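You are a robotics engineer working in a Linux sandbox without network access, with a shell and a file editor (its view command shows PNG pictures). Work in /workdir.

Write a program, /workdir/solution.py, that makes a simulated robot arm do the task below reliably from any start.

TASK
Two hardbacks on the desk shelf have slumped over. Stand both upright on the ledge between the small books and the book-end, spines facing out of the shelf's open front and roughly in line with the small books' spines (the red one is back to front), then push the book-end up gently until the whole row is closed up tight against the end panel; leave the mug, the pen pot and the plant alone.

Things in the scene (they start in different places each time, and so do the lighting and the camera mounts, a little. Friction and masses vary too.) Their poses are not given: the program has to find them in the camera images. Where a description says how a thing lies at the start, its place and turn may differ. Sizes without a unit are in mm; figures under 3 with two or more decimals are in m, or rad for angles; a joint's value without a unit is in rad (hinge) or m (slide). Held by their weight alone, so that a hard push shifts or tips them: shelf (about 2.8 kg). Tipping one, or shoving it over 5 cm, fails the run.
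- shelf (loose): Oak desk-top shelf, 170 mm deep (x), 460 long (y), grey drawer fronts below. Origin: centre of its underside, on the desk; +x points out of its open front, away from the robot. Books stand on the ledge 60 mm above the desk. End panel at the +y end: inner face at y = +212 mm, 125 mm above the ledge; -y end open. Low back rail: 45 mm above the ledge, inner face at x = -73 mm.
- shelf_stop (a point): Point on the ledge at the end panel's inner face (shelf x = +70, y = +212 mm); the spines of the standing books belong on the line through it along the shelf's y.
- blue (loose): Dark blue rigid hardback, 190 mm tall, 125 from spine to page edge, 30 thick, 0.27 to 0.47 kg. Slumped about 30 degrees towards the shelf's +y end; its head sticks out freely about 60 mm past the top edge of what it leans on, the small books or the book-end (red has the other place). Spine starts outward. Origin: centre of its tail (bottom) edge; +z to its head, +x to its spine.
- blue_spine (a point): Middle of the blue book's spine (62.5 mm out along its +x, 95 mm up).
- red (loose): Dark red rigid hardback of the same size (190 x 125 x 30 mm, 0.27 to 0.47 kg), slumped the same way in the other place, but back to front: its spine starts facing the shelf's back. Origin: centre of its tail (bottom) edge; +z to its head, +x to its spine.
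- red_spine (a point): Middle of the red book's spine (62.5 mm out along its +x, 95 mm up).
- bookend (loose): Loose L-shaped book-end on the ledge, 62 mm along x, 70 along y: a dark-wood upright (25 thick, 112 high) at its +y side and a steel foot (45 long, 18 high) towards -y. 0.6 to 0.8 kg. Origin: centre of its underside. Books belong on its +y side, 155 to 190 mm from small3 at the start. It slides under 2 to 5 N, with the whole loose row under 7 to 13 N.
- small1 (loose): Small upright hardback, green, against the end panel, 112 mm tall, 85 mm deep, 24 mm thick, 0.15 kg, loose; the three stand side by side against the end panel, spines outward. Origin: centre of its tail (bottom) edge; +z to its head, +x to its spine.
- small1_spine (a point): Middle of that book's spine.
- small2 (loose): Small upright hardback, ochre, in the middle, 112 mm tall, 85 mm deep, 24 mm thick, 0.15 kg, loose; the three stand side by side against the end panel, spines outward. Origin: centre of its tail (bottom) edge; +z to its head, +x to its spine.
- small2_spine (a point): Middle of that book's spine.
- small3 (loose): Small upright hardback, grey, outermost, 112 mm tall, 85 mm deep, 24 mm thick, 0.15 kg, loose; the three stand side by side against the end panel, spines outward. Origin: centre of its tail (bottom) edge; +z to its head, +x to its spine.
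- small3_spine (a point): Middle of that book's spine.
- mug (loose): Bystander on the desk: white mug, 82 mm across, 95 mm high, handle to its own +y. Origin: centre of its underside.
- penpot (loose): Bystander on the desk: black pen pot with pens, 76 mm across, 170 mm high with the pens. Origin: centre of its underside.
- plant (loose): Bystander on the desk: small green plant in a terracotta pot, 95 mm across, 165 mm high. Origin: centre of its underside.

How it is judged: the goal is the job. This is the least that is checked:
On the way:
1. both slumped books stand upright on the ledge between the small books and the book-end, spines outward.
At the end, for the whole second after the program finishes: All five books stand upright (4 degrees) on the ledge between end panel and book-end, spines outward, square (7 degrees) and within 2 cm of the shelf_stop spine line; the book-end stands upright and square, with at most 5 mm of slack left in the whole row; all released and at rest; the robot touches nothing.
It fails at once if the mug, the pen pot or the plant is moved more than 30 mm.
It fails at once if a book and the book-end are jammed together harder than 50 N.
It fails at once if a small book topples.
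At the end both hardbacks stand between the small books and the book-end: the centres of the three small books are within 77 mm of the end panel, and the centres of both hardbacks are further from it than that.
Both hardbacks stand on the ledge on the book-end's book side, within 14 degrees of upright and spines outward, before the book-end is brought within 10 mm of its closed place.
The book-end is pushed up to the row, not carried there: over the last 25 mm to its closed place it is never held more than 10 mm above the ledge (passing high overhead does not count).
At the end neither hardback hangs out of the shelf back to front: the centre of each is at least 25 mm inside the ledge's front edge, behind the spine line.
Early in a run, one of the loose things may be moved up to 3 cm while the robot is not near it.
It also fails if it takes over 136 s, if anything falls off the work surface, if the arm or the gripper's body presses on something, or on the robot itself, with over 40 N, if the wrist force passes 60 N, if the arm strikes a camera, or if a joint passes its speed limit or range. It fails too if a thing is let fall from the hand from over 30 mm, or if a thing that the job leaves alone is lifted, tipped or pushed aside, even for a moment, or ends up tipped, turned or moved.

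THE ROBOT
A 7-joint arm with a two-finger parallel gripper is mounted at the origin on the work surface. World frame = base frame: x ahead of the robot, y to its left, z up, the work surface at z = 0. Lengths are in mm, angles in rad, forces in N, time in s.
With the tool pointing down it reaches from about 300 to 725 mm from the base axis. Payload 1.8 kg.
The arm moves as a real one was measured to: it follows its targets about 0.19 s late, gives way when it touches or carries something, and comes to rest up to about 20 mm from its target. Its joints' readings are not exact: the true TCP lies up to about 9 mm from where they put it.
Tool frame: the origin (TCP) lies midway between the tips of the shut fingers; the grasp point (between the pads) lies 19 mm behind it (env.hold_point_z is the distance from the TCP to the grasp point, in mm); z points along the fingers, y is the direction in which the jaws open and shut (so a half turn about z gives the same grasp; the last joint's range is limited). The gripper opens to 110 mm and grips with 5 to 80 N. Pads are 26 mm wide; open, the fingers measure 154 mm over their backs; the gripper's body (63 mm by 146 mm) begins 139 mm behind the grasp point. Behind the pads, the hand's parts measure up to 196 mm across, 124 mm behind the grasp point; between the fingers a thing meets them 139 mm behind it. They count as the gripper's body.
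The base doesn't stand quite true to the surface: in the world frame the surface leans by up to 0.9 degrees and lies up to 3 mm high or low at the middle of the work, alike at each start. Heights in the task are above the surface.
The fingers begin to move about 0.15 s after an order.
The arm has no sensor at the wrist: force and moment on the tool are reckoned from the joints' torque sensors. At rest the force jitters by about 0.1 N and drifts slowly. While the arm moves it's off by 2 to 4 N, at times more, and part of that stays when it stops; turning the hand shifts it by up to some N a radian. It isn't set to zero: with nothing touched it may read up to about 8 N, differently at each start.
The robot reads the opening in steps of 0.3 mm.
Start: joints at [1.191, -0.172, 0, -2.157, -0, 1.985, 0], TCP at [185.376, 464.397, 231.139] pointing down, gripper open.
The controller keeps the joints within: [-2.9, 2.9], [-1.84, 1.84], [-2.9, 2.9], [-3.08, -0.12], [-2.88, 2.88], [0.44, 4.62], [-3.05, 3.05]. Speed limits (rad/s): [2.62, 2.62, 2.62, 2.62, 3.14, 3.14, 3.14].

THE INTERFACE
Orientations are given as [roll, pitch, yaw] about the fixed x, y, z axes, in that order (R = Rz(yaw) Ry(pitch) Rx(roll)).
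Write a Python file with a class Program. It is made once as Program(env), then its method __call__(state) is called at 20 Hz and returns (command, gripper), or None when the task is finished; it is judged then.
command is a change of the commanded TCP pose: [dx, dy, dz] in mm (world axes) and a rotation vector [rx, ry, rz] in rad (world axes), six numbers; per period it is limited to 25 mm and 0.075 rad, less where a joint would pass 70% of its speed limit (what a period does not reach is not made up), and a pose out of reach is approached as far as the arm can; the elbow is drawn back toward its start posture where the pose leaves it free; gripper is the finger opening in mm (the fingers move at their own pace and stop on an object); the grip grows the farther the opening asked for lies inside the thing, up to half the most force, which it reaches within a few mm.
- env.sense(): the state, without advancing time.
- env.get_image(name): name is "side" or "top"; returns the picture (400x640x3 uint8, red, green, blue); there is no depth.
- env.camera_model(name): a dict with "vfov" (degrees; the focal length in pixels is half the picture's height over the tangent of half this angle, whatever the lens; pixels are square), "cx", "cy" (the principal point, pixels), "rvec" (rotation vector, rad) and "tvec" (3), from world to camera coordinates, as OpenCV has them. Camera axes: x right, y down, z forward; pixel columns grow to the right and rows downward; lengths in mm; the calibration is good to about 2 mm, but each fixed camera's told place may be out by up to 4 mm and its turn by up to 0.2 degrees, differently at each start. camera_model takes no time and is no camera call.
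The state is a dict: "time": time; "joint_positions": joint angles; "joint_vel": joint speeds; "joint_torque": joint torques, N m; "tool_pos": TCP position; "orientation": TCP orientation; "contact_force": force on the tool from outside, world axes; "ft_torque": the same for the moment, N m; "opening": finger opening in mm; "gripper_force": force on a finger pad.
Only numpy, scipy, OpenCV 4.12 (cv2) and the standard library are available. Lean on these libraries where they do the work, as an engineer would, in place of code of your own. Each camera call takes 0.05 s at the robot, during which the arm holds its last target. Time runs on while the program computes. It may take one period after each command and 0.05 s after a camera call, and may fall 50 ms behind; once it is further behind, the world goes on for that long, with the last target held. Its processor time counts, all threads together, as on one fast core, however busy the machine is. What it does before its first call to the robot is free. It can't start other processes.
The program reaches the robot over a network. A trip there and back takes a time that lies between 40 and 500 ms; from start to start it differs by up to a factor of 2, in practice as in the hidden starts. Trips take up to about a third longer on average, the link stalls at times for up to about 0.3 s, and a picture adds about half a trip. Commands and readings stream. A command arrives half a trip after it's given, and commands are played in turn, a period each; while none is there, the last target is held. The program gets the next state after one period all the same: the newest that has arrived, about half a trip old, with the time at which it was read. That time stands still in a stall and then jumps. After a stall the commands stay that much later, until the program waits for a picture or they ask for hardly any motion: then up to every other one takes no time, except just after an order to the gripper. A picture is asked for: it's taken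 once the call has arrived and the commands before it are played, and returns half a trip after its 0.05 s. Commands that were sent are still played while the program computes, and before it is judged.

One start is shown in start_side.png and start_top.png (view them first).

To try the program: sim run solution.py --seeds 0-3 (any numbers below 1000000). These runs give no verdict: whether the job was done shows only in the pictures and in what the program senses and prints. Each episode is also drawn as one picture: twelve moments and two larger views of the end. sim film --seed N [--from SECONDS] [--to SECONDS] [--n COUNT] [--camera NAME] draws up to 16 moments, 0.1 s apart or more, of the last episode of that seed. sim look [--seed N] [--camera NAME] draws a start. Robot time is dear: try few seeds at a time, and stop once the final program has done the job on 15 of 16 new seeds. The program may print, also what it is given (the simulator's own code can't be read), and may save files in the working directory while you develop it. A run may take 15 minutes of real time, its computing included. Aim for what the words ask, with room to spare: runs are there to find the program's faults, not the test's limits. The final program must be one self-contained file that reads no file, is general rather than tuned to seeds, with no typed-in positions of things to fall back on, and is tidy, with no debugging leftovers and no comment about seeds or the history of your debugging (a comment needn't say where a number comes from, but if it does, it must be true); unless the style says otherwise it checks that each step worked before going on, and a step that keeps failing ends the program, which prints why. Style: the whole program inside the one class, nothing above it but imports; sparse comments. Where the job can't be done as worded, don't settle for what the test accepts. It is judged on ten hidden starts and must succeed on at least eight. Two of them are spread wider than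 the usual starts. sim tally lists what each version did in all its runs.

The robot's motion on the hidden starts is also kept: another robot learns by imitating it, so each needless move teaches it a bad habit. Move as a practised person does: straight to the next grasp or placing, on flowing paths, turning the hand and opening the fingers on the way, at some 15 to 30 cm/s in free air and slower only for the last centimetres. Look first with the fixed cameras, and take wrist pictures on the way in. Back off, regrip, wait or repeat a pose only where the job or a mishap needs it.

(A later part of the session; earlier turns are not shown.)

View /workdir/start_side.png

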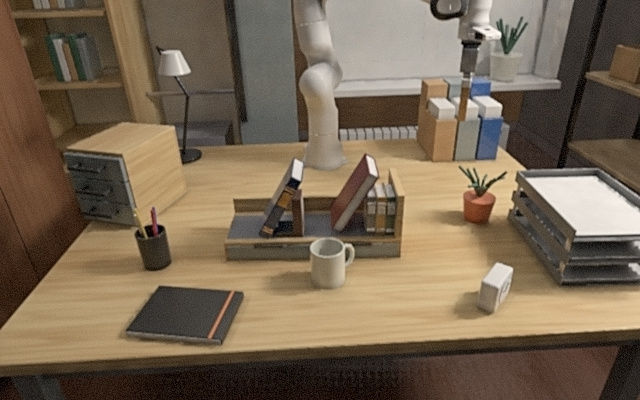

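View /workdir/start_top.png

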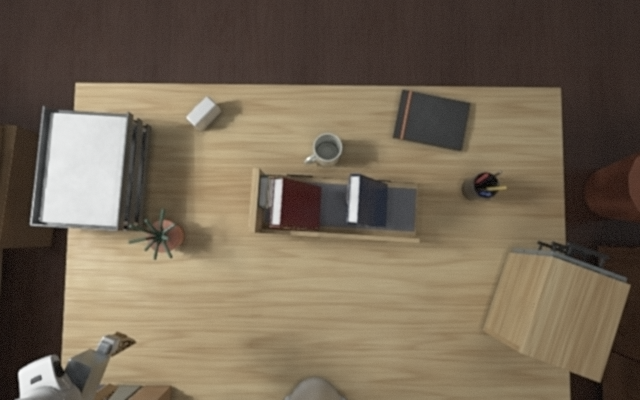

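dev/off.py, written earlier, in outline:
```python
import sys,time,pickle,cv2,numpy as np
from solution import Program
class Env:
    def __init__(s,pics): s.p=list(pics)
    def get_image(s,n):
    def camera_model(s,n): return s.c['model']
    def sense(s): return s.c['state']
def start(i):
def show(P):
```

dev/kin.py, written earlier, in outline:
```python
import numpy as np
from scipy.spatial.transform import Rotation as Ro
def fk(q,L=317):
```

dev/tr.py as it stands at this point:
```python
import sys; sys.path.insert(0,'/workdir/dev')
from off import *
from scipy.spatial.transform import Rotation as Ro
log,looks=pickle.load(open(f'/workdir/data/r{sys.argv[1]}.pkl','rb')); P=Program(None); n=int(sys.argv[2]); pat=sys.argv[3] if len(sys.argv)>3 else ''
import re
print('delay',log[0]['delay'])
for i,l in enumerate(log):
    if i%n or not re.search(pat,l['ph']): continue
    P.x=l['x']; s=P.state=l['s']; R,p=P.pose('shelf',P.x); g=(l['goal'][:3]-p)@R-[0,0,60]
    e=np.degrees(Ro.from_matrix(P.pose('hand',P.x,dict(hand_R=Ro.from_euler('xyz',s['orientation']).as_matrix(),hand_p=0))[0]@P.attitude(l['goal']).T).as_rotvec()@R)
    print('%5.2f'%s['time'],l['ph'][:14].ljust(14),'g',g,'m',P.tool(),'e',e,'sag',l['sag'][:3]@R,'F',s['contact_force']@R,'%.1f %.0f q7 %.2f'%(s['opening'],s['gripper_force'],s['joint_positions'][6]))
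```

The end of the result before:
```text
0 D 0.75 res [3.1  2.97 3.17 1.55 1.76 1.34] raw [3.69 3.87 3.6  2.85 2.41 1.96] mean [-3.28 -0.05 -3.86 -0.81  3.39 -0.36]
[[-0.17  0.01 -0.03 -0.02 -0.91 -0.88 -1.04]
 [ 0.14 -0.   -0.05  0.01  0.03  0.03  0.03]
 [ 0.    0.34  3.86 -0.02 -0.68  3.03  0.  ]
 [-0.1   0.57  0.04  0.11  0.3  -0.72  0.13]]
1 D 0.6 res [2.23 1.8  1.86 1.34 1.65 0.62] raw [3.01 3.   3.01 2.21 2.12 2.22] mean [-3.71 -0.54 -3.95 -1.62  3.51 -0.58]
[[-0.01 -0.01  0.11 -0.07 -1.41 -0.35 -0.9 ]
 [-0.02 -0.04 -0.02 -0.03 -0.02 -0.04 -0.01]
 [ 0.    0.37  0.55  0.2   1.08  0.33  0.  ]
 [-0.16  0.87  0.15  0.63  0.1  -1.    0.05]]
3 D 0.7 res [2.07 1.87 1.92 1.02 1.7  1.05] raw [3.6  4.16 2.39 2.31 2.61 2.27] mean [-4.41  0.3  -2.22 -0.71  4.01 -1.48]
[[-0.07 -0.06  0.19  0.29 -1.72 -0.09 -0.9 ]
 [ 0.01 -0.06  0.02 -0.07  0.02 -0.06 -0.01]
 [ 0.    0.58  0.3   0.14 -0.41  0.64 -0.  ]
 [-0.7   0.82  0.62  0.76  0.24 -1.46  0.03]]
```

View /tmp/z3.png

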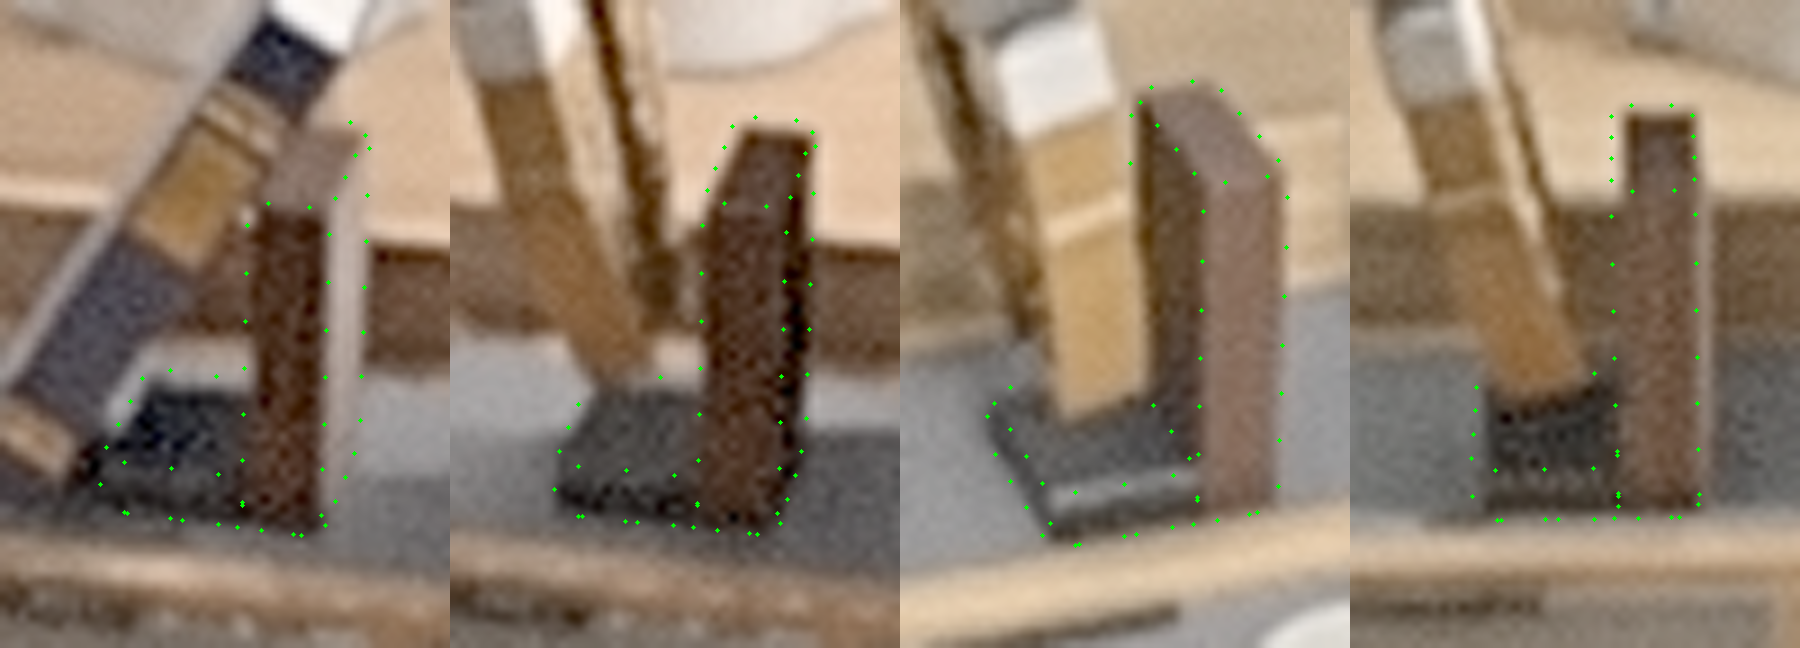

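```bash
cd /workdir; cat > /tmp/be.py <<'E'
import sys; sys.path.insert(0,'/workdir/dev')
from off import *
def prof(P,v,pts,d):
    R,p=P.pose('bookend',P.x); t=np.arange(-22,22.1,1.); X=np.array(pts,float)[:,None]+t[:,None]*np.array(d)
    uv=P.project(v,X@R.T+p,P.x).astype(np.float32); g=cv2.remap(cv2.GaussianBlur(v['image'].mean(2).astype(np.float32),(0,0),.5),uv,None,cv2.INTER_CUBIC).mean(0)
    return t[np.gradient(g).argmax()]
for i in range(20):
    P=Program(Env(start(i))); P.state=start(i)[0]['state']; P.survey(); v=P.picture('side')
    f=prof(P,v,[(31,y,0) for y in range(-25,30,3)],(1,0,0)); b=prof(P,v,[(-31,y,18) for y in range(-12,3,2)],(-1,0,0)); t=prof(P,v,[(-31,y,112) for y in range(24,33,2)],(-1,0,0))
    l=prof(P,v,[(31,10,z) for z in range(25,60,3)],(0,-1,0))
    print(i,P.part('bookend')[:2],'front',f,'footback',b,'topback',t,'sum',f+b,f+t)
E
python3 /tmp/be.py
cat > /tmp/ob.py <<'E'
import sys; sys.path.insert(0,'/workdir/dev')
from off import *
from scipy.spatial.transform import Rotation as Ro
S=np.array([1,1,1,200,200,200.])
runs=[pickle.load(open(f'/workdir/data/r{s}.pkl','rb'))[0] for s in sys.argv[1:]]
pre=[]
for log in runs:
    P=Program(None); P.history=[]; rows=[]
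    for l in log:
        P.state=l['s']
        if not P.history: P.history=[(l['clock'],l['sent'],Ro.from_matrix(l['sentR']))]
        (p0,R0),now,(p1,R1)=(P.commanded(l['s']['time']-l['delay']+dt) for dt in(-.25,0,.25))
        rows.append((P.error(*now)*S,np.r_[p1-p0,(R1*R0.inv()).as_rotvec()]*S/.5,l['ph'],l['sag']*S,round(l['delay']/.05)))
        P.history=P.history[-60:]+[(l['clock'],l['sent'],Ro.from_matrix(l['sentR']))]
    pre.append(rows)
for g,v0 in ((.1,100),(.2,100),(.2,200),(.3,200),(.3,400),(.2,1000)):
    out=[]
    for rows in pre:
        sag=np.zeros(6); H=[]
        for i,(e,v,ph,s0,n) in enumerate(rows):
            if 'carry' not in ph: sag=s0.copy()
            else:
                w=e-sag; w-=v*(w@v)/(v@v+100); sag=sag+g/(1+v@v/v0**2)*w
                if 'carry' not in rows[i+1][2]: out.append((e-H[i-n-3])[[0,1,3,4]])
            H.append(sag)
    print(g,v0,np.sqrt(np.mean(np.square(out),0)),np.mean(out,0))
E
python3 /tmp/ob.py 0 1 3
```

```bash
cd /workdir; cat > dev/hs.py <<'E'
# hand offset seen in the start pictures (side camera only)
import sys; sys.path.insert(0,'/workdir/dev')
from off import *
for i in range(20):
    P=Program(Env(start(i))); P.state=start(i)[0]['state']; P.survey(); v=[P.picture('side'),P.picture('top')]
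    P.sweep(v,['hand'],'hand',(24,3),(24,3),(15,3)); P.refine(v,['hand'],hand=(8,8,8,.003,.003,.003))
    print(i,P.x[22:25],P.x[28:],round(P.support(v,'hand'),2))
E
python3 dev/hs.py
```

```text
0 [ 15.6 -63.6] front 22.0 footback -9.0 topback -5.0 sum 13.0 17.0
1 [ 31.5 -73.7] front 0.0 footback -16.0 topback -22.0 sum -16.0 -22.0
2 [ 33.1 -70.2] front 1.0 footback -4.0 topback -2.0 sum -3.0 -1.0
3 [ 27.4 -65.8] front -2.0 footback -5.0 topback -6.0 sum -7.0 -8.0
4 [ 37.6 -56.6] front 12.0 footback -3.0 topback 1.0 sum 9.0 13.0
5 [ 34.2 -59.2] front -3.0 footback -7.0 topback -6.0 sum -10.0 -9.0
6 [ 37.9 -61.4] front 1.0 footback -6.0 topback -4.0 sum -5.0 -3.0
7 [ 29.3 -71. ] front 5.0 footback -2.0 topback -1.0 sum 3.0 4.0
8 [ 33.6 -63.7] front 2.0 footback 4.0 topback -10.0 sum 6.0 -8.0
9 [ 31.1 -56.8] front 0.0 footback -4.0 topback -22.0 sum -4.0 -22.0
10 [ 36.2 -60.8] front -2.0 footback -2.0 topback 1.0 sum -4.0 -1.0
11 [ 23.  -79.1] front 0.0 footback -8.0 topback -5.0 sum -8.0 -5.0
12 [ 19.3 -71.9] front -1.0 footback -9.0 topback -5.0 sum -10.0 -6.0
13 [ 25.9 -62.2] front -2.0 footback -5.0 topback -4.0 sum -7.0 -6.0
14 [ 30.4 -71. ] front 0.0 footback -5.0 topback -22.0 sum -5.0 -22.0
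15 [ 34.1 -81.7] front -1.0 footback -6.0 topback -7.0 sum -7.0 -8.0
16 [ 35.5 -58.2] front -3.0 footback -1.0 topback -8.0 sum -4.0 -11.0
17 [ 36.  -60.7] front -1.0 footback -7.0 topback 0.0 sum -8.0 -1.0
18 [ 34.  -58.8] front -1.0 footback -9.0 topback -5.0 sum -10.0 -6.0
19 [ 31.1 -63.8] front -1.0 footback -7.0 topback -3.0 sum -8.0 -4.0
0.1 100 [4.9 4.2 3.  1.5] [-4.6 -4.  -2.5  1.4]
0.2 100 [4.9 3.4 2.9 1.3] [-4.7 -3.3 -2.1  1.2]
0.2 200 [4.7 3.  2.9 0.9] [-4.3 -3.  -1.6  0.6]
0.3 200 [4.7 2.8 3.1 0.7] [-4.2 -2.8 -1.5  0.2]
0.3 400 [4.7 2.8 3.1 0.7] [-4.1 -2.7 -1.4 -0. ]
0.2 1000 [4.7 3.  2.9 0.7] [-4.1 -2.9 -1.4  0.2]
```

```text
0 [-6.7  1.7  2.7] [-0.1 -0.6 -0.5 -2.3] 0.55
1 [-11.1   7.7  -0.1] [-0.6  0.6 -1.2 -1. ] 0.73
2 [-6.3  4.7 -3.4] [ 0.2  1.1  0.  -1.2] 0.5
3 [-10.3   2.1  -1.1] [ 1.   0.3  0.7 -1.5] 0.55
4 [-8.2 -1.2  3.9] [-0.1 -0.  -0.4 -0.9] 0.58
5 [-8.   1.7  1.9] [-0.   0.1 -0.5 -1.2] 0.64
6 [-15.2   5.   -5.3] [ 1.2  0.7  1.  -1.8] 0.63
7 [-10.8  -0.5   2.3] [ 0.2  0.1  0.1 -0.8] 0.64
8 [-7.2 -1.5  4.1] [-0.  -0.3 -0.5 -1.2] 0.52
9 [-1.9  0.3  9.8] [-0.6 -0.  -0.8 -1.8] 0.6
10 [-5.3 -0.7 10. ] [ 0.9 -0.7  0.6 -1.3] 0.49
11 [-12.7   2.5   2.8] [-0.1 -0.2 -0.3 -0.8] 0.61
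12 [-4.2 -0.2 10.2] [-0.7 -0.4 -0.4 -1.1] 0.6
13 [-9.6  4.2  3.1] [-0.  -1.1 -0.3 -2.3] 0.64
14 [-14.7   5.5  -0.7] [-0.7  1.  -0.8 -1.8] 0.56
15 [-11.2   6.4  -0.3] [ 0.4 -0.   0.4 -1. ] 0.63
16 [-7.6 -3.2  7.7] [-0.2  0.7 -0.4 -1.1] 0.67
17 [-11.8   5.2   1.1] [-0.9  0.5 -1.2 -0.8] 0.6
18 [-7.9  3.7  2. ] [ 0.6 -0.1  0.5 -1. ] 0.65
19 [-7.9  0.5  1.3] [-0.7  0.4 -1.1 -1.7] 0.58
```

```bash
cd /workdir; cat > dev/bundle.py <<'E'
import sys,os; sys.path.insert(0,'/workdir/dev')
from off import *
from kin import fk
np.set_printoptions(precision=2)
def sk(v): return np.array([[0,-v[2],v[1]],[v[2],0,-v[0]],[-v[1],v[0],0]])
def rows(P,v,names,free):
    m=P.marks(v,names,free); at,pk=P.peaks(v,m); b=np.arange(len(at)),(pk*np.exp(-.5*(at/.9)**2)).argmax(1); r,pk=at[b],pk[b]
    w=m['weight']*pk**2/(pk**2+.08**2)/(1+(r/.9)**2)**2
    return np.einsum('nkc,nc->nk',m['J'],m['normal']),r,np.sqrt(w)*.7,m
runs={}
for i in range(20):
    P=Program(Env(start(i))); P.state=start(i)[0]['state']; P.survey(); v=[P.picture('side'),P.picture('top')]
    x0=P.x.copy(); P.sweep(v,['hand'],'hand',(24,3),(24,3),(15,3)); P.refine(v,['hand'],hand=(8,8,8,.003,.003,.003))
    runs[i]=[dict(pics=start(i),x=P.x.copy(),spine=P.spine,first=True)]
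for s in map(int,sys.argv[1:]):
    looks=pickle.load(open(f'/workdir/data/r{s}.pkl','rb'))[1]
    if s not in runs: runs[s]=[dict(looks[0],first=True,nohand=True)]
    runs[s]+=looks[1:]
# unknowns: dq 0:7, surface z,tx,ty 7:10, shared cam 10:22, per run: shelf 3 + cams 12
N=22+15*len(runs); H=np.zeros((N,N)); g=np.zeros(N); blocks=[]
for k,(s,L) in enumerate(runs.items()):
    o=22+15*k; ref=L[0]['x']
    for l in L:
        P=Program(Env(l['pics'])); P.x=l['x'].copy(); P.spine=l['spine']
        for p in l['pics']:
            v=P.picture(p['name']); c=0 if p['name']=='side' else 1; sl=P.SLOTS[p['name']]
            for body in ['hand']*(not l.get('nohand'))+['shelf']*bool(l.get('first')):
                fr=list(range(22,28)) if body=='hand' else [0,1,3,4,5,2]
                J,r,w,m=rows(P,v,[body],fr+[sl.start,sl.start+1])
                if len(r)<4: continue
                A=np.zeros((6,N)); Rb,pb=P.pose(body,P.x,v); y=r+J[:,6:]@P.x[sl]
                if body=='hand':
                    q=p['state']['joint_positions']; pr,Rr,Jq,_=fk(q,348.3); A[:,:7]=Jq
                    y=y+J[:,:6]@np.r_[pb-pr,cv2.Rodrigues(Rb@Rr.T)[0].ravel()]
                else:
                    A[0,o]=A[1,o+1]=A[5,o+2]=1; A[2,7]=1; A[2,8]=pb[1]; A[2,9]=-(pb[0]-520); A[3,8]=A[4,9]=1
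                    y=y+J[:,:6]@np.r_[0,0,P.x[3:6],0]
                C=np.block([[np.eye(3),-sk(pb-v['eye'])],[np.zeros((3,3)),np.eye(3)]])
                A[:,10+6*c:16+6*c]=C; A[:,o+3+6*c:o+9+6*c]=C
                M=(J[:,:6]*w[:,None])@A; H+=M.T@M; g+=M.T@(y*w); blocks.append((s,body,p['name'],M,y*w,w))
sig=np.r_[[.01]*7,3,.01,.01,[2,2,2,.0015,.0015,.0015]*2,np.tile([50,50,.1]+[2,2,2,.0017,.0017,.0017]*2,len(runs))]
H+=np.diag(sig**-2.); u=np.linalg.solve(H,g); sd=np.sqrt(np.diag(np.linalg.inv(H)))
print('dq deg',np.degrees(u[:7]),'+-',np.degrees(sd[:7])); print('surface',u[7],np.degrees(u[8:10]),np.degrees(sd[8:10])); print('cams',u[10:13],np.degrees(u[13:16]),u[16:19],np.degrees(u[19:22]))
print('rms',np.sqrt(sum(((b[3]@u-b[4])**2).sum() for b in blocks if b[1]=='hand')/sum((b[5]**2).sum() for b in blocks if b[1]=='hand')))
Cq=np.linalg.inv(H)[:7,:7]
for q in ([.7,0,0,-1.95,-.42,1.61,.65],[.25,.1,0,-1.95,0,2.05,.2],[.28,-.19,0,-2.16,-.5,1.77,.4]):
    p,R,J,_=fk(np.array(q),348.3); e=J@u[:7]; s=np.sqrt(np.diag(J@Cq@J.T)); print(p,e[:3],np.degrees(e[3:]),'+-',s[:3],np.degrees(s[3:]))
E
python3 dev/bundle.py 0 1 3
```

```text
dq deg [0.45 0.1  0.12 0.06 0.16 0.1  0.15] +- [0.18 0.11 0.18 0.15 0.09 0.14 0.15]
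surface -2.4173852050176223 [-0.37 -0.11] [0.09 0.14]
cams [-3.98  0.16 -1.92] [0.01 0.14 0.02] [-2.37  0.9   1.09] [-0.   -0.02 -0.02]
rms 0.6525797459090382
[432.9  180.92 253.6 ] [-1.82  5.51 -0.81] [ 0.16 -0.01  0.42] +- [0.49 0.66 0.99] [0.09 0.12 0.14]
[562.38 143.6  187.04] [-0.81  6.54 -0.35] [ 0.16 -0.02  0.35] +- [0.52 0.74 1.04] [0.08 0.1  0.14]
[465.48 -27.78 263.36] [ 0.75  5.66 -0.64] [ 0.15 -0.08  0.42] +- [0.52 0.63 1.02] [0.1  0.12 0.15]
```

```bash
cd /workdir; sim film --seed 0 --from 9.2 --to 9.8 --n 4 --camera side; python3 -c "
import cv2,glob,os
f=max(glob.glob('pics/*'),key=os.path.getmtime); a=cv2.imread(f); print(f,a.shape); cv2.imwrite('/tmp/z3.png',a)"
```

View /tmp/z3.png

```text
picture: /workdir/pics/part_0_0.png
pics/part_0_0.png (900, 1200, 3)
```

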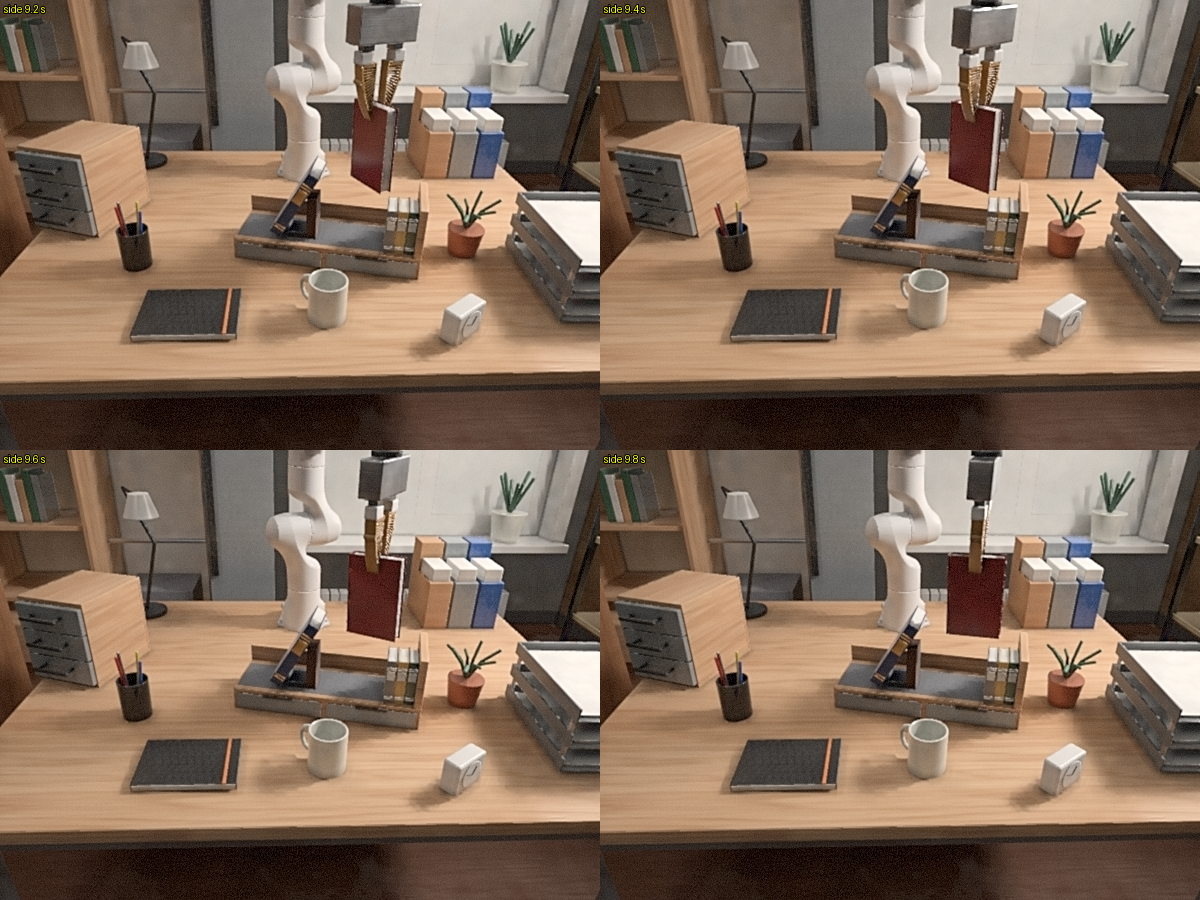

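```bash
cd /workdir; cat > /tmp/t.py <<'E'
import sys; sys.path.insert(0,'/workdir/dev')
from off import *
R=[]
for s,k,n in((0,1,'near'),(0,4,'far'),(1,1,'near'),(1,2,'far'),(3,1,'near'),(3,2,'far')):
    log,looks=pickle.load(open(f'/workdir/data/r{s}.pkl','rb')); l=looks[k]; P=Program(Env(l['pics'])); P.x=l['x'].copy(); P.spine=l['spine']; v=P.picture('top')
    Rs,ps=P.pose('shelf',P.x); Rb,pb=P.pose(n,P.x)
    u,w=P.project(v,pb+Rb@[0,0,270],P.x).astype(int); Z=7
    im=cv2.resize((255*(v['image'][w-38:w+38,u-60:u+60,::-1]/255.)**.8).astype(np.uint8),None,fx=Z,fy=Z,interpolation=cv2.INTER_CUBIC); m=P.marks(v,[n,'hand'])
    for q in m['uv']: cv2.circle(im,tuple((((q-[u-60,w-38]+.5)*Z-.5)).round().astype(int)),2,(0,255,0),-1)
    R.append(im)
    a=(P.x[22:25]@Rs)[0],P.part(n)[0]
    P.refine([v],[n,'hand'],hand=(5,5,0,0,0,0),**{n:(5,5,0,0)}); print(s,n,np.array(a),np.array([(P.x[22:25]@Rs)[0],P.part(n)[0]]))
cv2.imwrite('/tmp/z3.png',cv2.vconcat([cv2.hconcat(R[i:i+2]) for i in (0,2,4)]))
for s in (0,1,3):
    log,looks=pickle.load(open(f'/workdir/data/r{s}.pkl','rb')); P=Program(None)
    from scipy.spatial.transform import Rotation as Ro
    for i,l in enumerate(log[:-1]):
        if 'carry' in l['ph'] and 'carry' not in log[i-1]['ph']: a=log[i+8]
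        if 'carry' in l['ph'] and 'carry' not in log[i+1]['ph']:
            b=log[i+8]; P.x=l['x']; n='near' if l['goal'][1]>0 and (l['goal'][:3]-P.pose('shelf',P.x)[1])@P.pose('shelf',P.x)[0][:,1]>90 else 'far'
            hp=lambda e:P.pose('hand',P.x,dict(hand_R=Ro.from_euler('xyz',e['s']['orientation']).as_matrix(),hand_p=e['s']['tool_pos']))
            (Ra,pa),(Rb,pb)=hp(a),hp(b); tail=P.pose(n,P.x)[1]; Rs,ps=P.pose('shelf',P.x)
            print(s,n,P.spine[n],'predicted tail',(Rb@Ra.T@(tail-pa)+pb-ps)@Rs,'tcp',(pb-ps)@Rs)
E
python3 /tmp/t.py
```

View /tmp/z3.png

```text
0 near [-6.3 16.7] [-6.1 16.3]
0 far [-2.7 -3.1] [-2.6 -3. ]
1 near [-8.5  0.2] [-8.8  0.5]
1 far [-5.7  7.2] [-5.9  7.4]
3 near [-6.1 -1.4] [-6.1 -2.9]
3 far [-4.6  5.9] [-4.2  5.6]
0 near 1 predicted tail [ -2.6 107.5  60.4] tcp [  0.7 112.2 218.9]
0 near 1 predicted tail [  3.4 114.5  60.6] tcp [  0.7 112.2 220.9]
0 far 1 predicted tail [ 7.  53.8 59.8] tcp [  4.9  52.1 217.1]
1 near 1 predicted tail [  3.8 111.6  61.2] tcp [  3.7 114.7 221.2]
1 far 1 predicted tail [ 7.3 56.7 57.7] tcp [  5.9  55.4 217.6]
3 near 1 predicted tail [  1.4 111.4  58.8] tcp [  3.  114.4 215.8]
3 far 1 predicted tail [ 3.7 46.7 58.6] tcp [  5.3  49.  216.6]
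```

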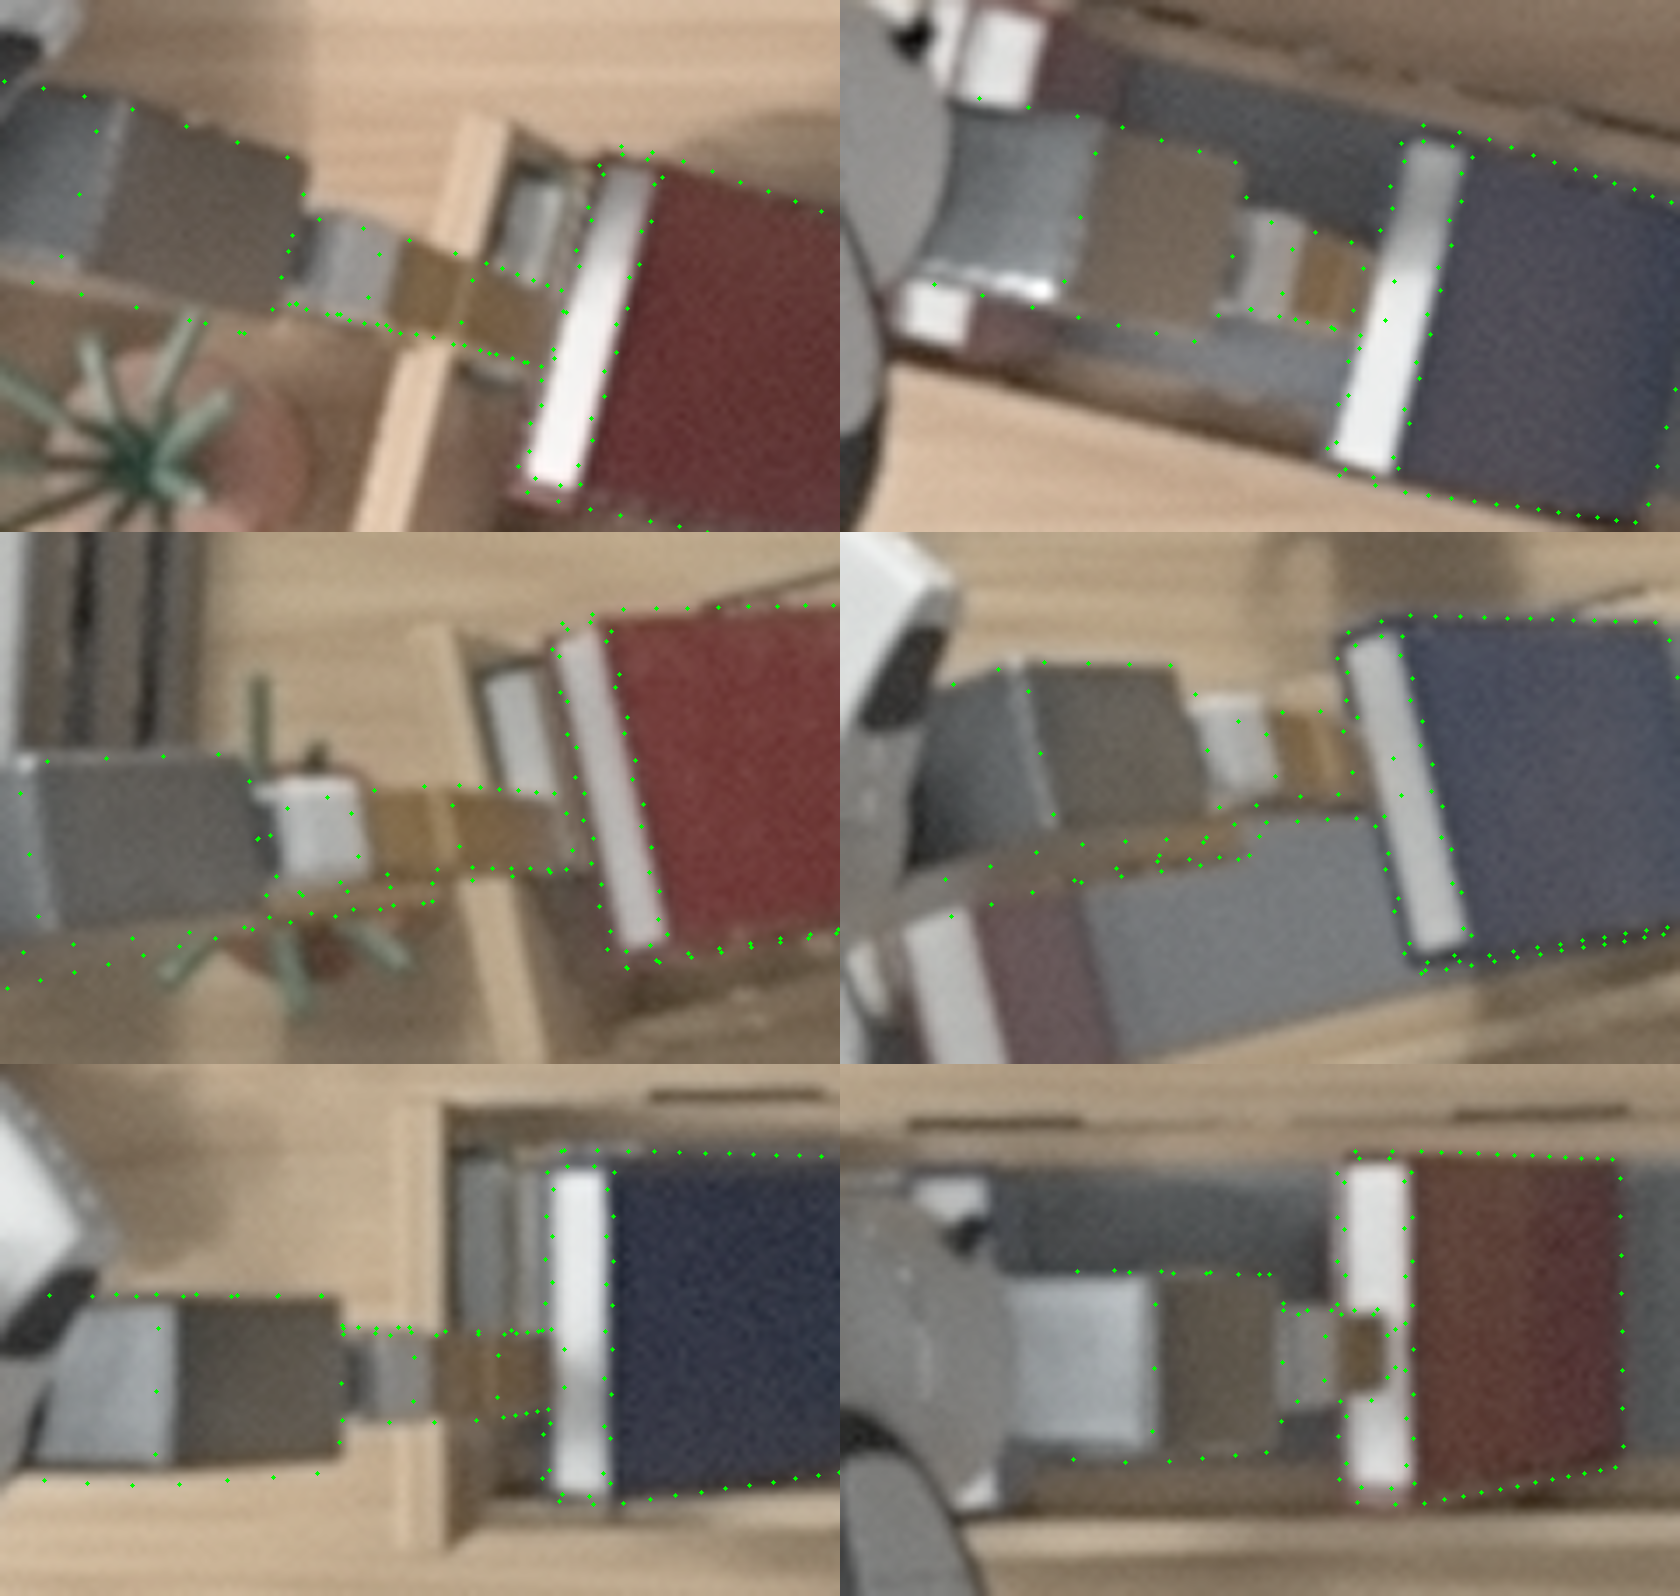

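```bash
cd /workdir; sim film --seed 0 --from 25.2 --to 27.9 --n 4 --camera top; python3 -c "
import cv2,glob,os
f=max(glob.glob('pics/*'),key=os.path.getmtime); a=cv2.imread(f); print(f,a.shape)
T=[cv2.resize(a[y+170:y+280,x+210:x+360],None,fx=6,fy=6,interpolation=cv2.INTER_CUBIC) for y in (0,450) for x in (0,600)]
cv2.imwrite('/tmp/z3.png',cv2.vconcat([cv2.hconcat(T[:2]),cv2.hconcat(T[2:])]))"; python3 dev/tr.py 0 2 'grasp' | sed -n 42,70p | cut -c1-160
```

View /tmp/z3.png

```text
picture: /workdir/pics/part_1_0.png
pics/part_1_0.png (900, 1200, 3)
25.58 grasp/travel   g [ -3.9 -22.5 195.1] m [ -4.4  -6.7 205. ] e [1.9 0.9 0.7] sag [-4.1  4.1 -3.8] F [-4.1 -2.  -4.9] 58.1 0 q7 -2.51
25.69 grasp/travel   g [ -3.8 -27.3 187.2] m [ -4.4  -6.7 205. ] e [1.9 0.9 0.7] sag [-4.1  4.1 -3.8] F [-4.2 -2.1 -4.5] 58.1 0 q7 -2.51
25.77 grasp/travel   g [ -3.8 -32.  179.1] m [ -4.4  -6.7 205. ] e [1.9 0.9 0.7] sag [-4.1  4.1 -3.8] F [-4.2 -2.  -4.6] 58.1 0 q7 -2.51
25.90 grasp/travel   g [ -3.8 -36.7 171.2] m [ -3.7  -7.7 205.3] e [1.7 0.8 0.6] sag [-4.1  4.1 -3.8] F [-4.3 -2.  -4.8] 58.1 0 q7 -2.50
25.98 grasp/travel   g [ -3.7 -41.2 163.4] m [ -3.1  -9.9 205.3] e [1.3 0.5 0.5] sag [-4.1  4.1 -3.8] F [-3.8 -2.  -3.6] 58.1 0 q7 -2.50
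26.11 grasp/travel   g [ -3.7 -45.7 155.7] m [ -3.7 -15.2 202.9] e [0.6 0.5 0.1] sag [-4.   4.  -3.6] F [-3.3 -1.9 -3.7] 58.1 0 q7 -2.49
26.18 grasp/travel   g [ -3.7 -49.6 149.1] m [ -4.5 -18.8 200.1] e [ 0.2  0.6 -0.1] sag [-4.   3.8 -3.5] F [-3.8 -2.2 -4.5] 58.1 0 q7 -2.49
26.28 grasp/travel   g [ -3.7 -51.9 145.2] m [ -4.6 -24.4 192.8] e [-0.2  0.6 -0.3] sag [-4.1  3.7 -3.5] F [-4.1 -1.9 -5.7] 58.1 0 q7 -2.48
26.36 grasp/travel   g [ -3.7 -52.7 143.9] m [ -4.4 -28.3 186.5] e [-0.4  0.6 -0.3] sag [-4.2  3.7 -3.4] F [-3.8 -2.7 -5.7] 58.1 0 q7 -2.48
26.51 grasp/travel   g [ -3.7 -52.7 143.8] m [ -4.1 -35.8 173.4] e [-0.7  0.6 -0.4] sag [-4.2  3.7 -3.4] F [-4.2 -2.6 -4.8] 58.1 0 q7 -2.47
26.61 stand_up/grasp g [ -3.7 -52.7 143.8] m [ -4.  -40.5 165. ] e [-0.8  0.6 -0.4] sag [-4.2  3.7 -3.4] F [-3.9 -2.9 -5.6] 58.1 0 q7 -2.47
26.70 stand_up/grasp g [ -3.7 -52.7 143.8] m [ -3.9 -44.6 157.7] e [-0.8  0.6 -0.4] sag [-4.2  3.7 -3.4] F [-4.3 -2.3 -5.7] 58.1 0 q7 -2.47
26.80 stand_up/grasp g [ -3.7 -52.7 143.8] m [ -3.9 -48.7 150.6] e [-0.8  0.7 -0.4] sag [-4.2  3.7 -3.4] F [-3.2 -2.9 -5.6] 58.1 0 q7 -2.46
26.87 stand_up/grasp g [ -3.7 -52.7 143.8] m [ -4.  -50.9 147. ] e [-0.8  0.7 -0.4] sag [-4.2  3.7 -3.4] F [-3.9 -3.4 -5.8] 58.1 0 q7 -2.46
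26.92 stand_up/grasp g [ -3.7 -52.7 143.8] m [ -4.1 -52.  145. ] e [-0.9  0.7 -0.4] sag [-4.2  3.7 -3.4] F [-3.7 -3.2 -6. ] 58.1 0 q7 -2.46
26.92 stand_up/grasp g [ -3.7 -52.7 143.8] m [ -4.1 -52.  145. ] e [-0.9  0.7 -0.4] sag [-4.2  3.7 -3.4] F [-3.7 -3.2 -6. ] 58.1 0 q7 -2.46
27.20 stand_up/grasp g [ -3.7 -52.7 143.8] m [ -4.2 -52.8 143. ] e [-0.7  0.6 -0.4] sag [-4.2  3.7 -3.4] F [-3.6 -2.3 -5.4] 41.0 0 q7 -2.46
```

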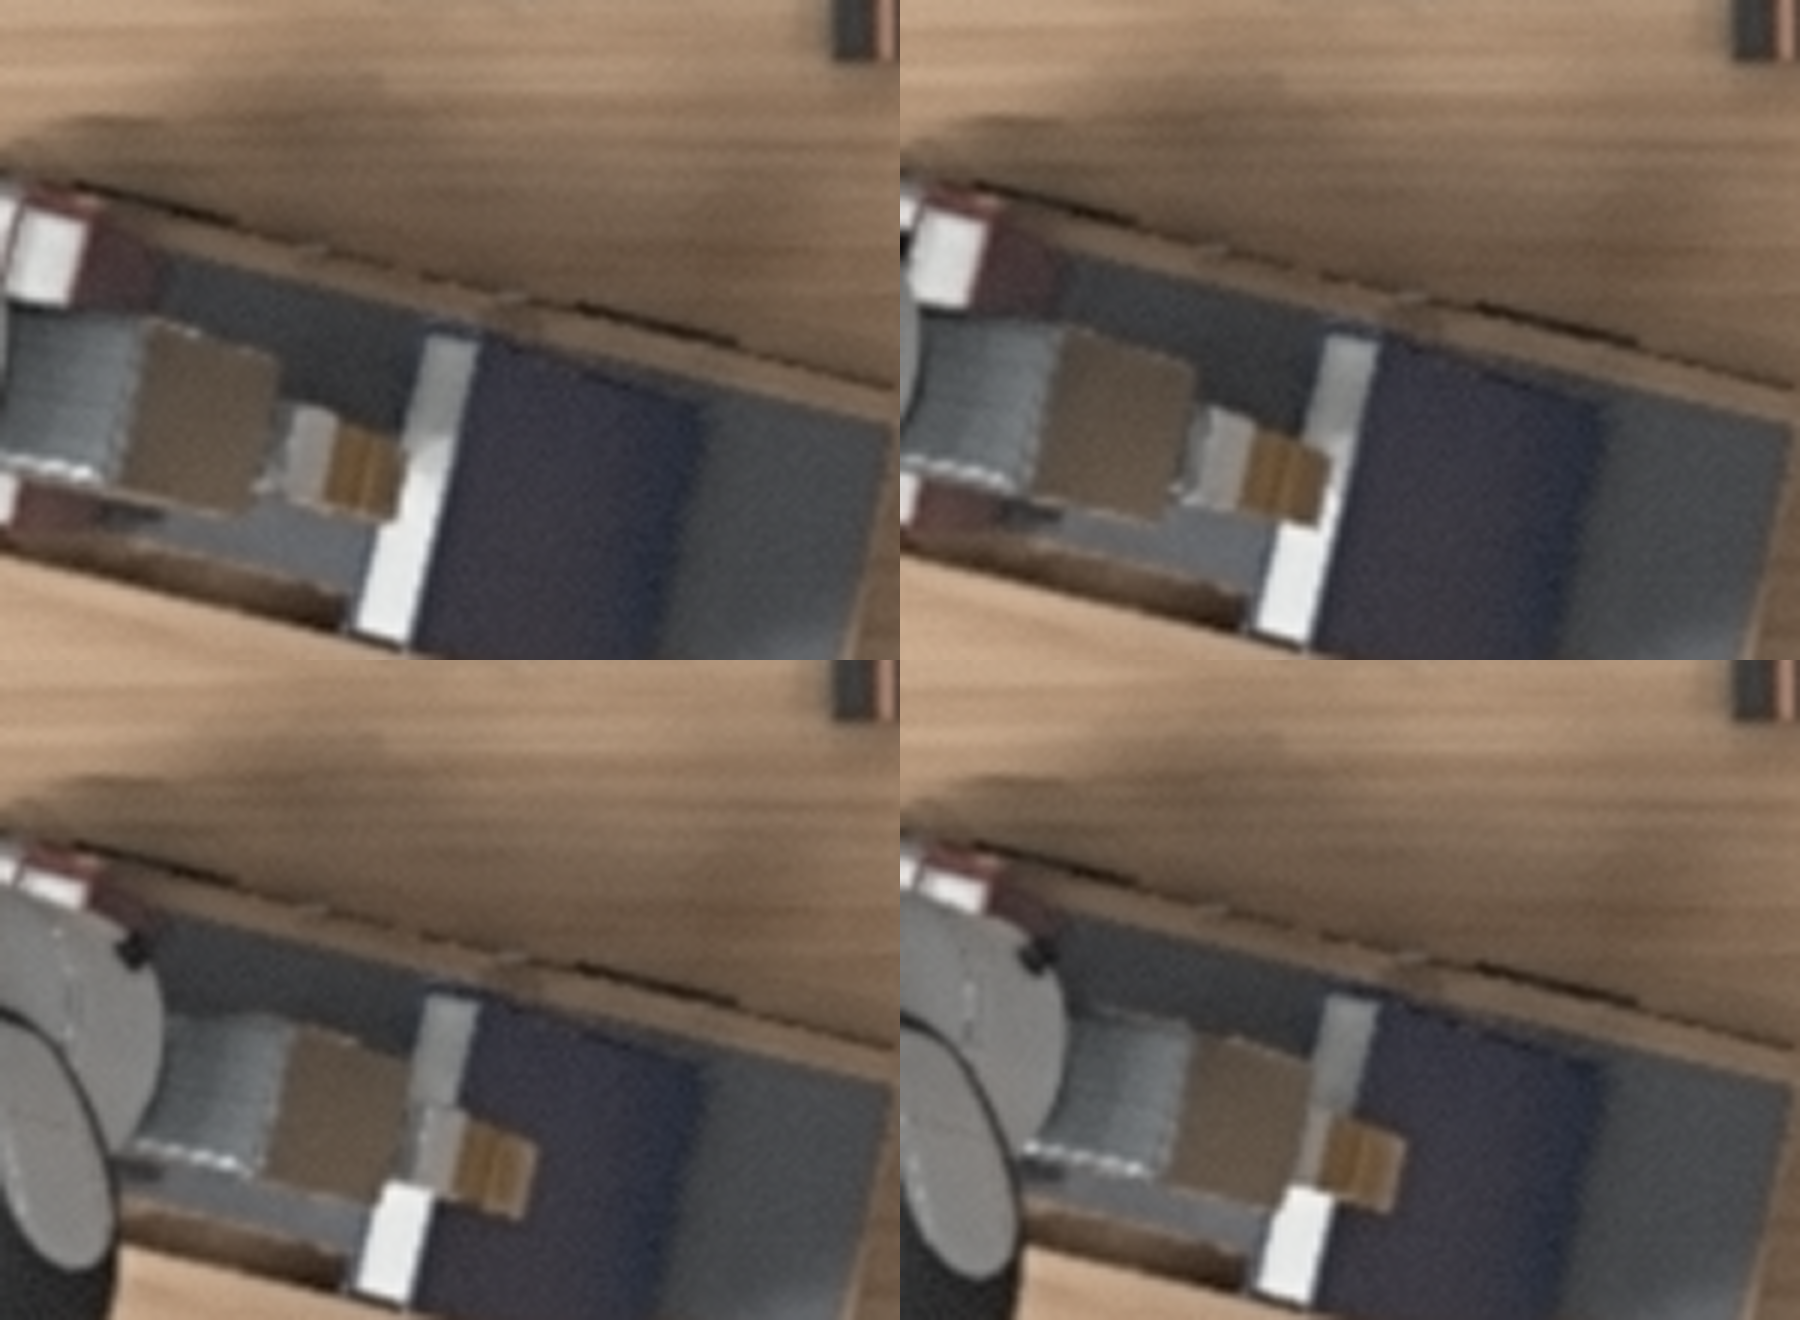

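```bash
cd /workdir; cat > dev/diff.py <<'E'
import sys; sys.path.insert(0,'/workdir/dev')
from off import *
R=[]
for s in sys.argv[1:]:
    looks=pickle.load(open(f'/workdir/data/r{s}.pkl','rb'))[1]; g=lambda l:next(p for p in l['pics'] if p['name']=='side')['image'].mean(2)
    R.append(cv2.putText(np.dstack([g(looks[0]),g(looks[1]),g(looks[-1])]).astype(np.uint8)[110:330,100:560].copy(),s,(5,20),0,.6,(0,255,255),2))
while len(R)%3: R.append(R[0]*0)
cv2.imwrite('/tmp/z3.png',cv2.vconcat([cv2.hconcat(R[i:i+3]) for i in range(0,len(R),3)]))
E
python3 dev/diff.py 0 1 3
cat > dev/reach.py <<'E'
import sys,itertools; sys.path.insert(0,'/workdir/dev')
from off import *
for x,y,th in itertools.product((410,450,520,580,620),(-200,-140,0,150,200),(-22,0,22)):
    out=[]
    for sp in (1,-1):
        P=Program(None); P.x[:3]=x,y,np.radians(th); P.x[6:22]=27,176,0,0,7,60,0,.52,7,-135,0,.52,30,-67,0,0; P.spine=dict(near=sp,far=-sp); P.goal=np.zeros(8); P.goal[5]=1.19-P.x[2]
        for n in('near','far'):
            try: g=P.choose_grip(n); out.append('%4d %4d %3d'%tuple(np.degrees(g).round())+('!' if P.spine[n]<0 and g[0]==g[1] else ' ')); P.goal[5]=g[1]; P.part(n)[:]=7,117,0,0
            except P.Failure: out.append('     FAIL     ')
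    if any(o[10:]!='  0 ' for o in out): print(x,y,th,'|'.join(out))
E
python3 dev/reach.py
```

View /tmp/z3.png

```text
410 -140 0    0    0   0 |   0 -180  18 | 180    0   0 |   0    0   0 
410 0 22    0    0   0 |   0 -180   6 | 180    0   0 |   0    0   0 
410 200 -22  180  180  12 | 180    0   0 | 180    0  12 |   0    0   0 
450 -200 22    0    0   0 |   0 -180   0 |   0 -180   0 |-180 -180   6 
450 -140 0    0    0   0 |   0 -180  24 | 180    0   0 |   0    0   0 
450 0 22    0    0   0 |   0 -180   6 | 180    0   0 |   0    0   0 
450 150 -22  180  180  12 | 180    0   0 | 180    0  12 |   0    0   0 
450 200 -22  180  180  18 | 180    0   0 | 180    0  18 |   0    0   0 
520 -140 0    0    0   0 | 180    0  24 | 180    0   0 |   0    0   0 
520 0 -22  180  180   6 | 180    0   0 | 180    0   6 |   0    0   0 
520 150 -22  180  180  24 | 180    0   0 |   0    0 -24!|   0    0   0 
520 200 -22      FAIL     | 180    0   0 |   0    0 -30!|   0    0   0 
520 200 0    0    0  -6 |   0  180   0 |   0  180  -6 | 180  180   0 
580 -200 0    0    0   0 |   0 -180  12 | 180    0   0 |   0    0   0 
580 -140 -22  180  180   6 | 180    0   0 | 180    0   6 |   0    0   0 
580 -140 0    0    0   0 | 180    0  18 | 180    0   0 |   0    0   0 
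580 0 -22  180  180  12 | 180    0   0 | 180    0  12 |   0    0   0 
580 150 -22      FAIL     | 180    0   0 |   0    0 -30!|   0    0   0 
580 150 0    0    0 -12 |   0  180   0 |   0    0 -12!|   0    0   0 
580 200 -22      FAIL     | 180    0   0 |     FAIL     | 180  180   0 
580 200 0    0    0 -18 |   0  180   0 |   0    0 -18!|   0    0   0 
620 -200 -22  180  180   6 | 180    0   0 | 180    0   6 |   0    0   0 
620 -200 0    0    0   0 |   0 -180  12 | 180    0   0 |   0    0   0 
620 -140 -22  180  180  12 | 180    0   0 |   0    0 -12!|   0    0   0 
620 -140 0    0    0   0 |   0    0 -12!| 180    0   0 |   0    0   0 
620 0 -22  180  180  18 | 180    0   0 |   0    0 -18!|   0    0   0 
620 150 -22      FAIL     | 180    0   6 |     FAIL     | 180  180   6 
620 150 0    0    0 -12 |   0  180   0 |   0    0 -12!|   0    0   0 
620 150 22    0    0   0 |   0    0 -12!| 180    0   0 |   0    0   0 
620 200 -22      FAIL     |   0    0 -12!|     FAIL     | 180  180  12 
620 200 0    0    0 -18 |   0  180   0 |   0    0 -18!|   0    0   0 
620 200 22    0    0   0 | 180    0   6 | 180    0   0 |   0    0   0
```

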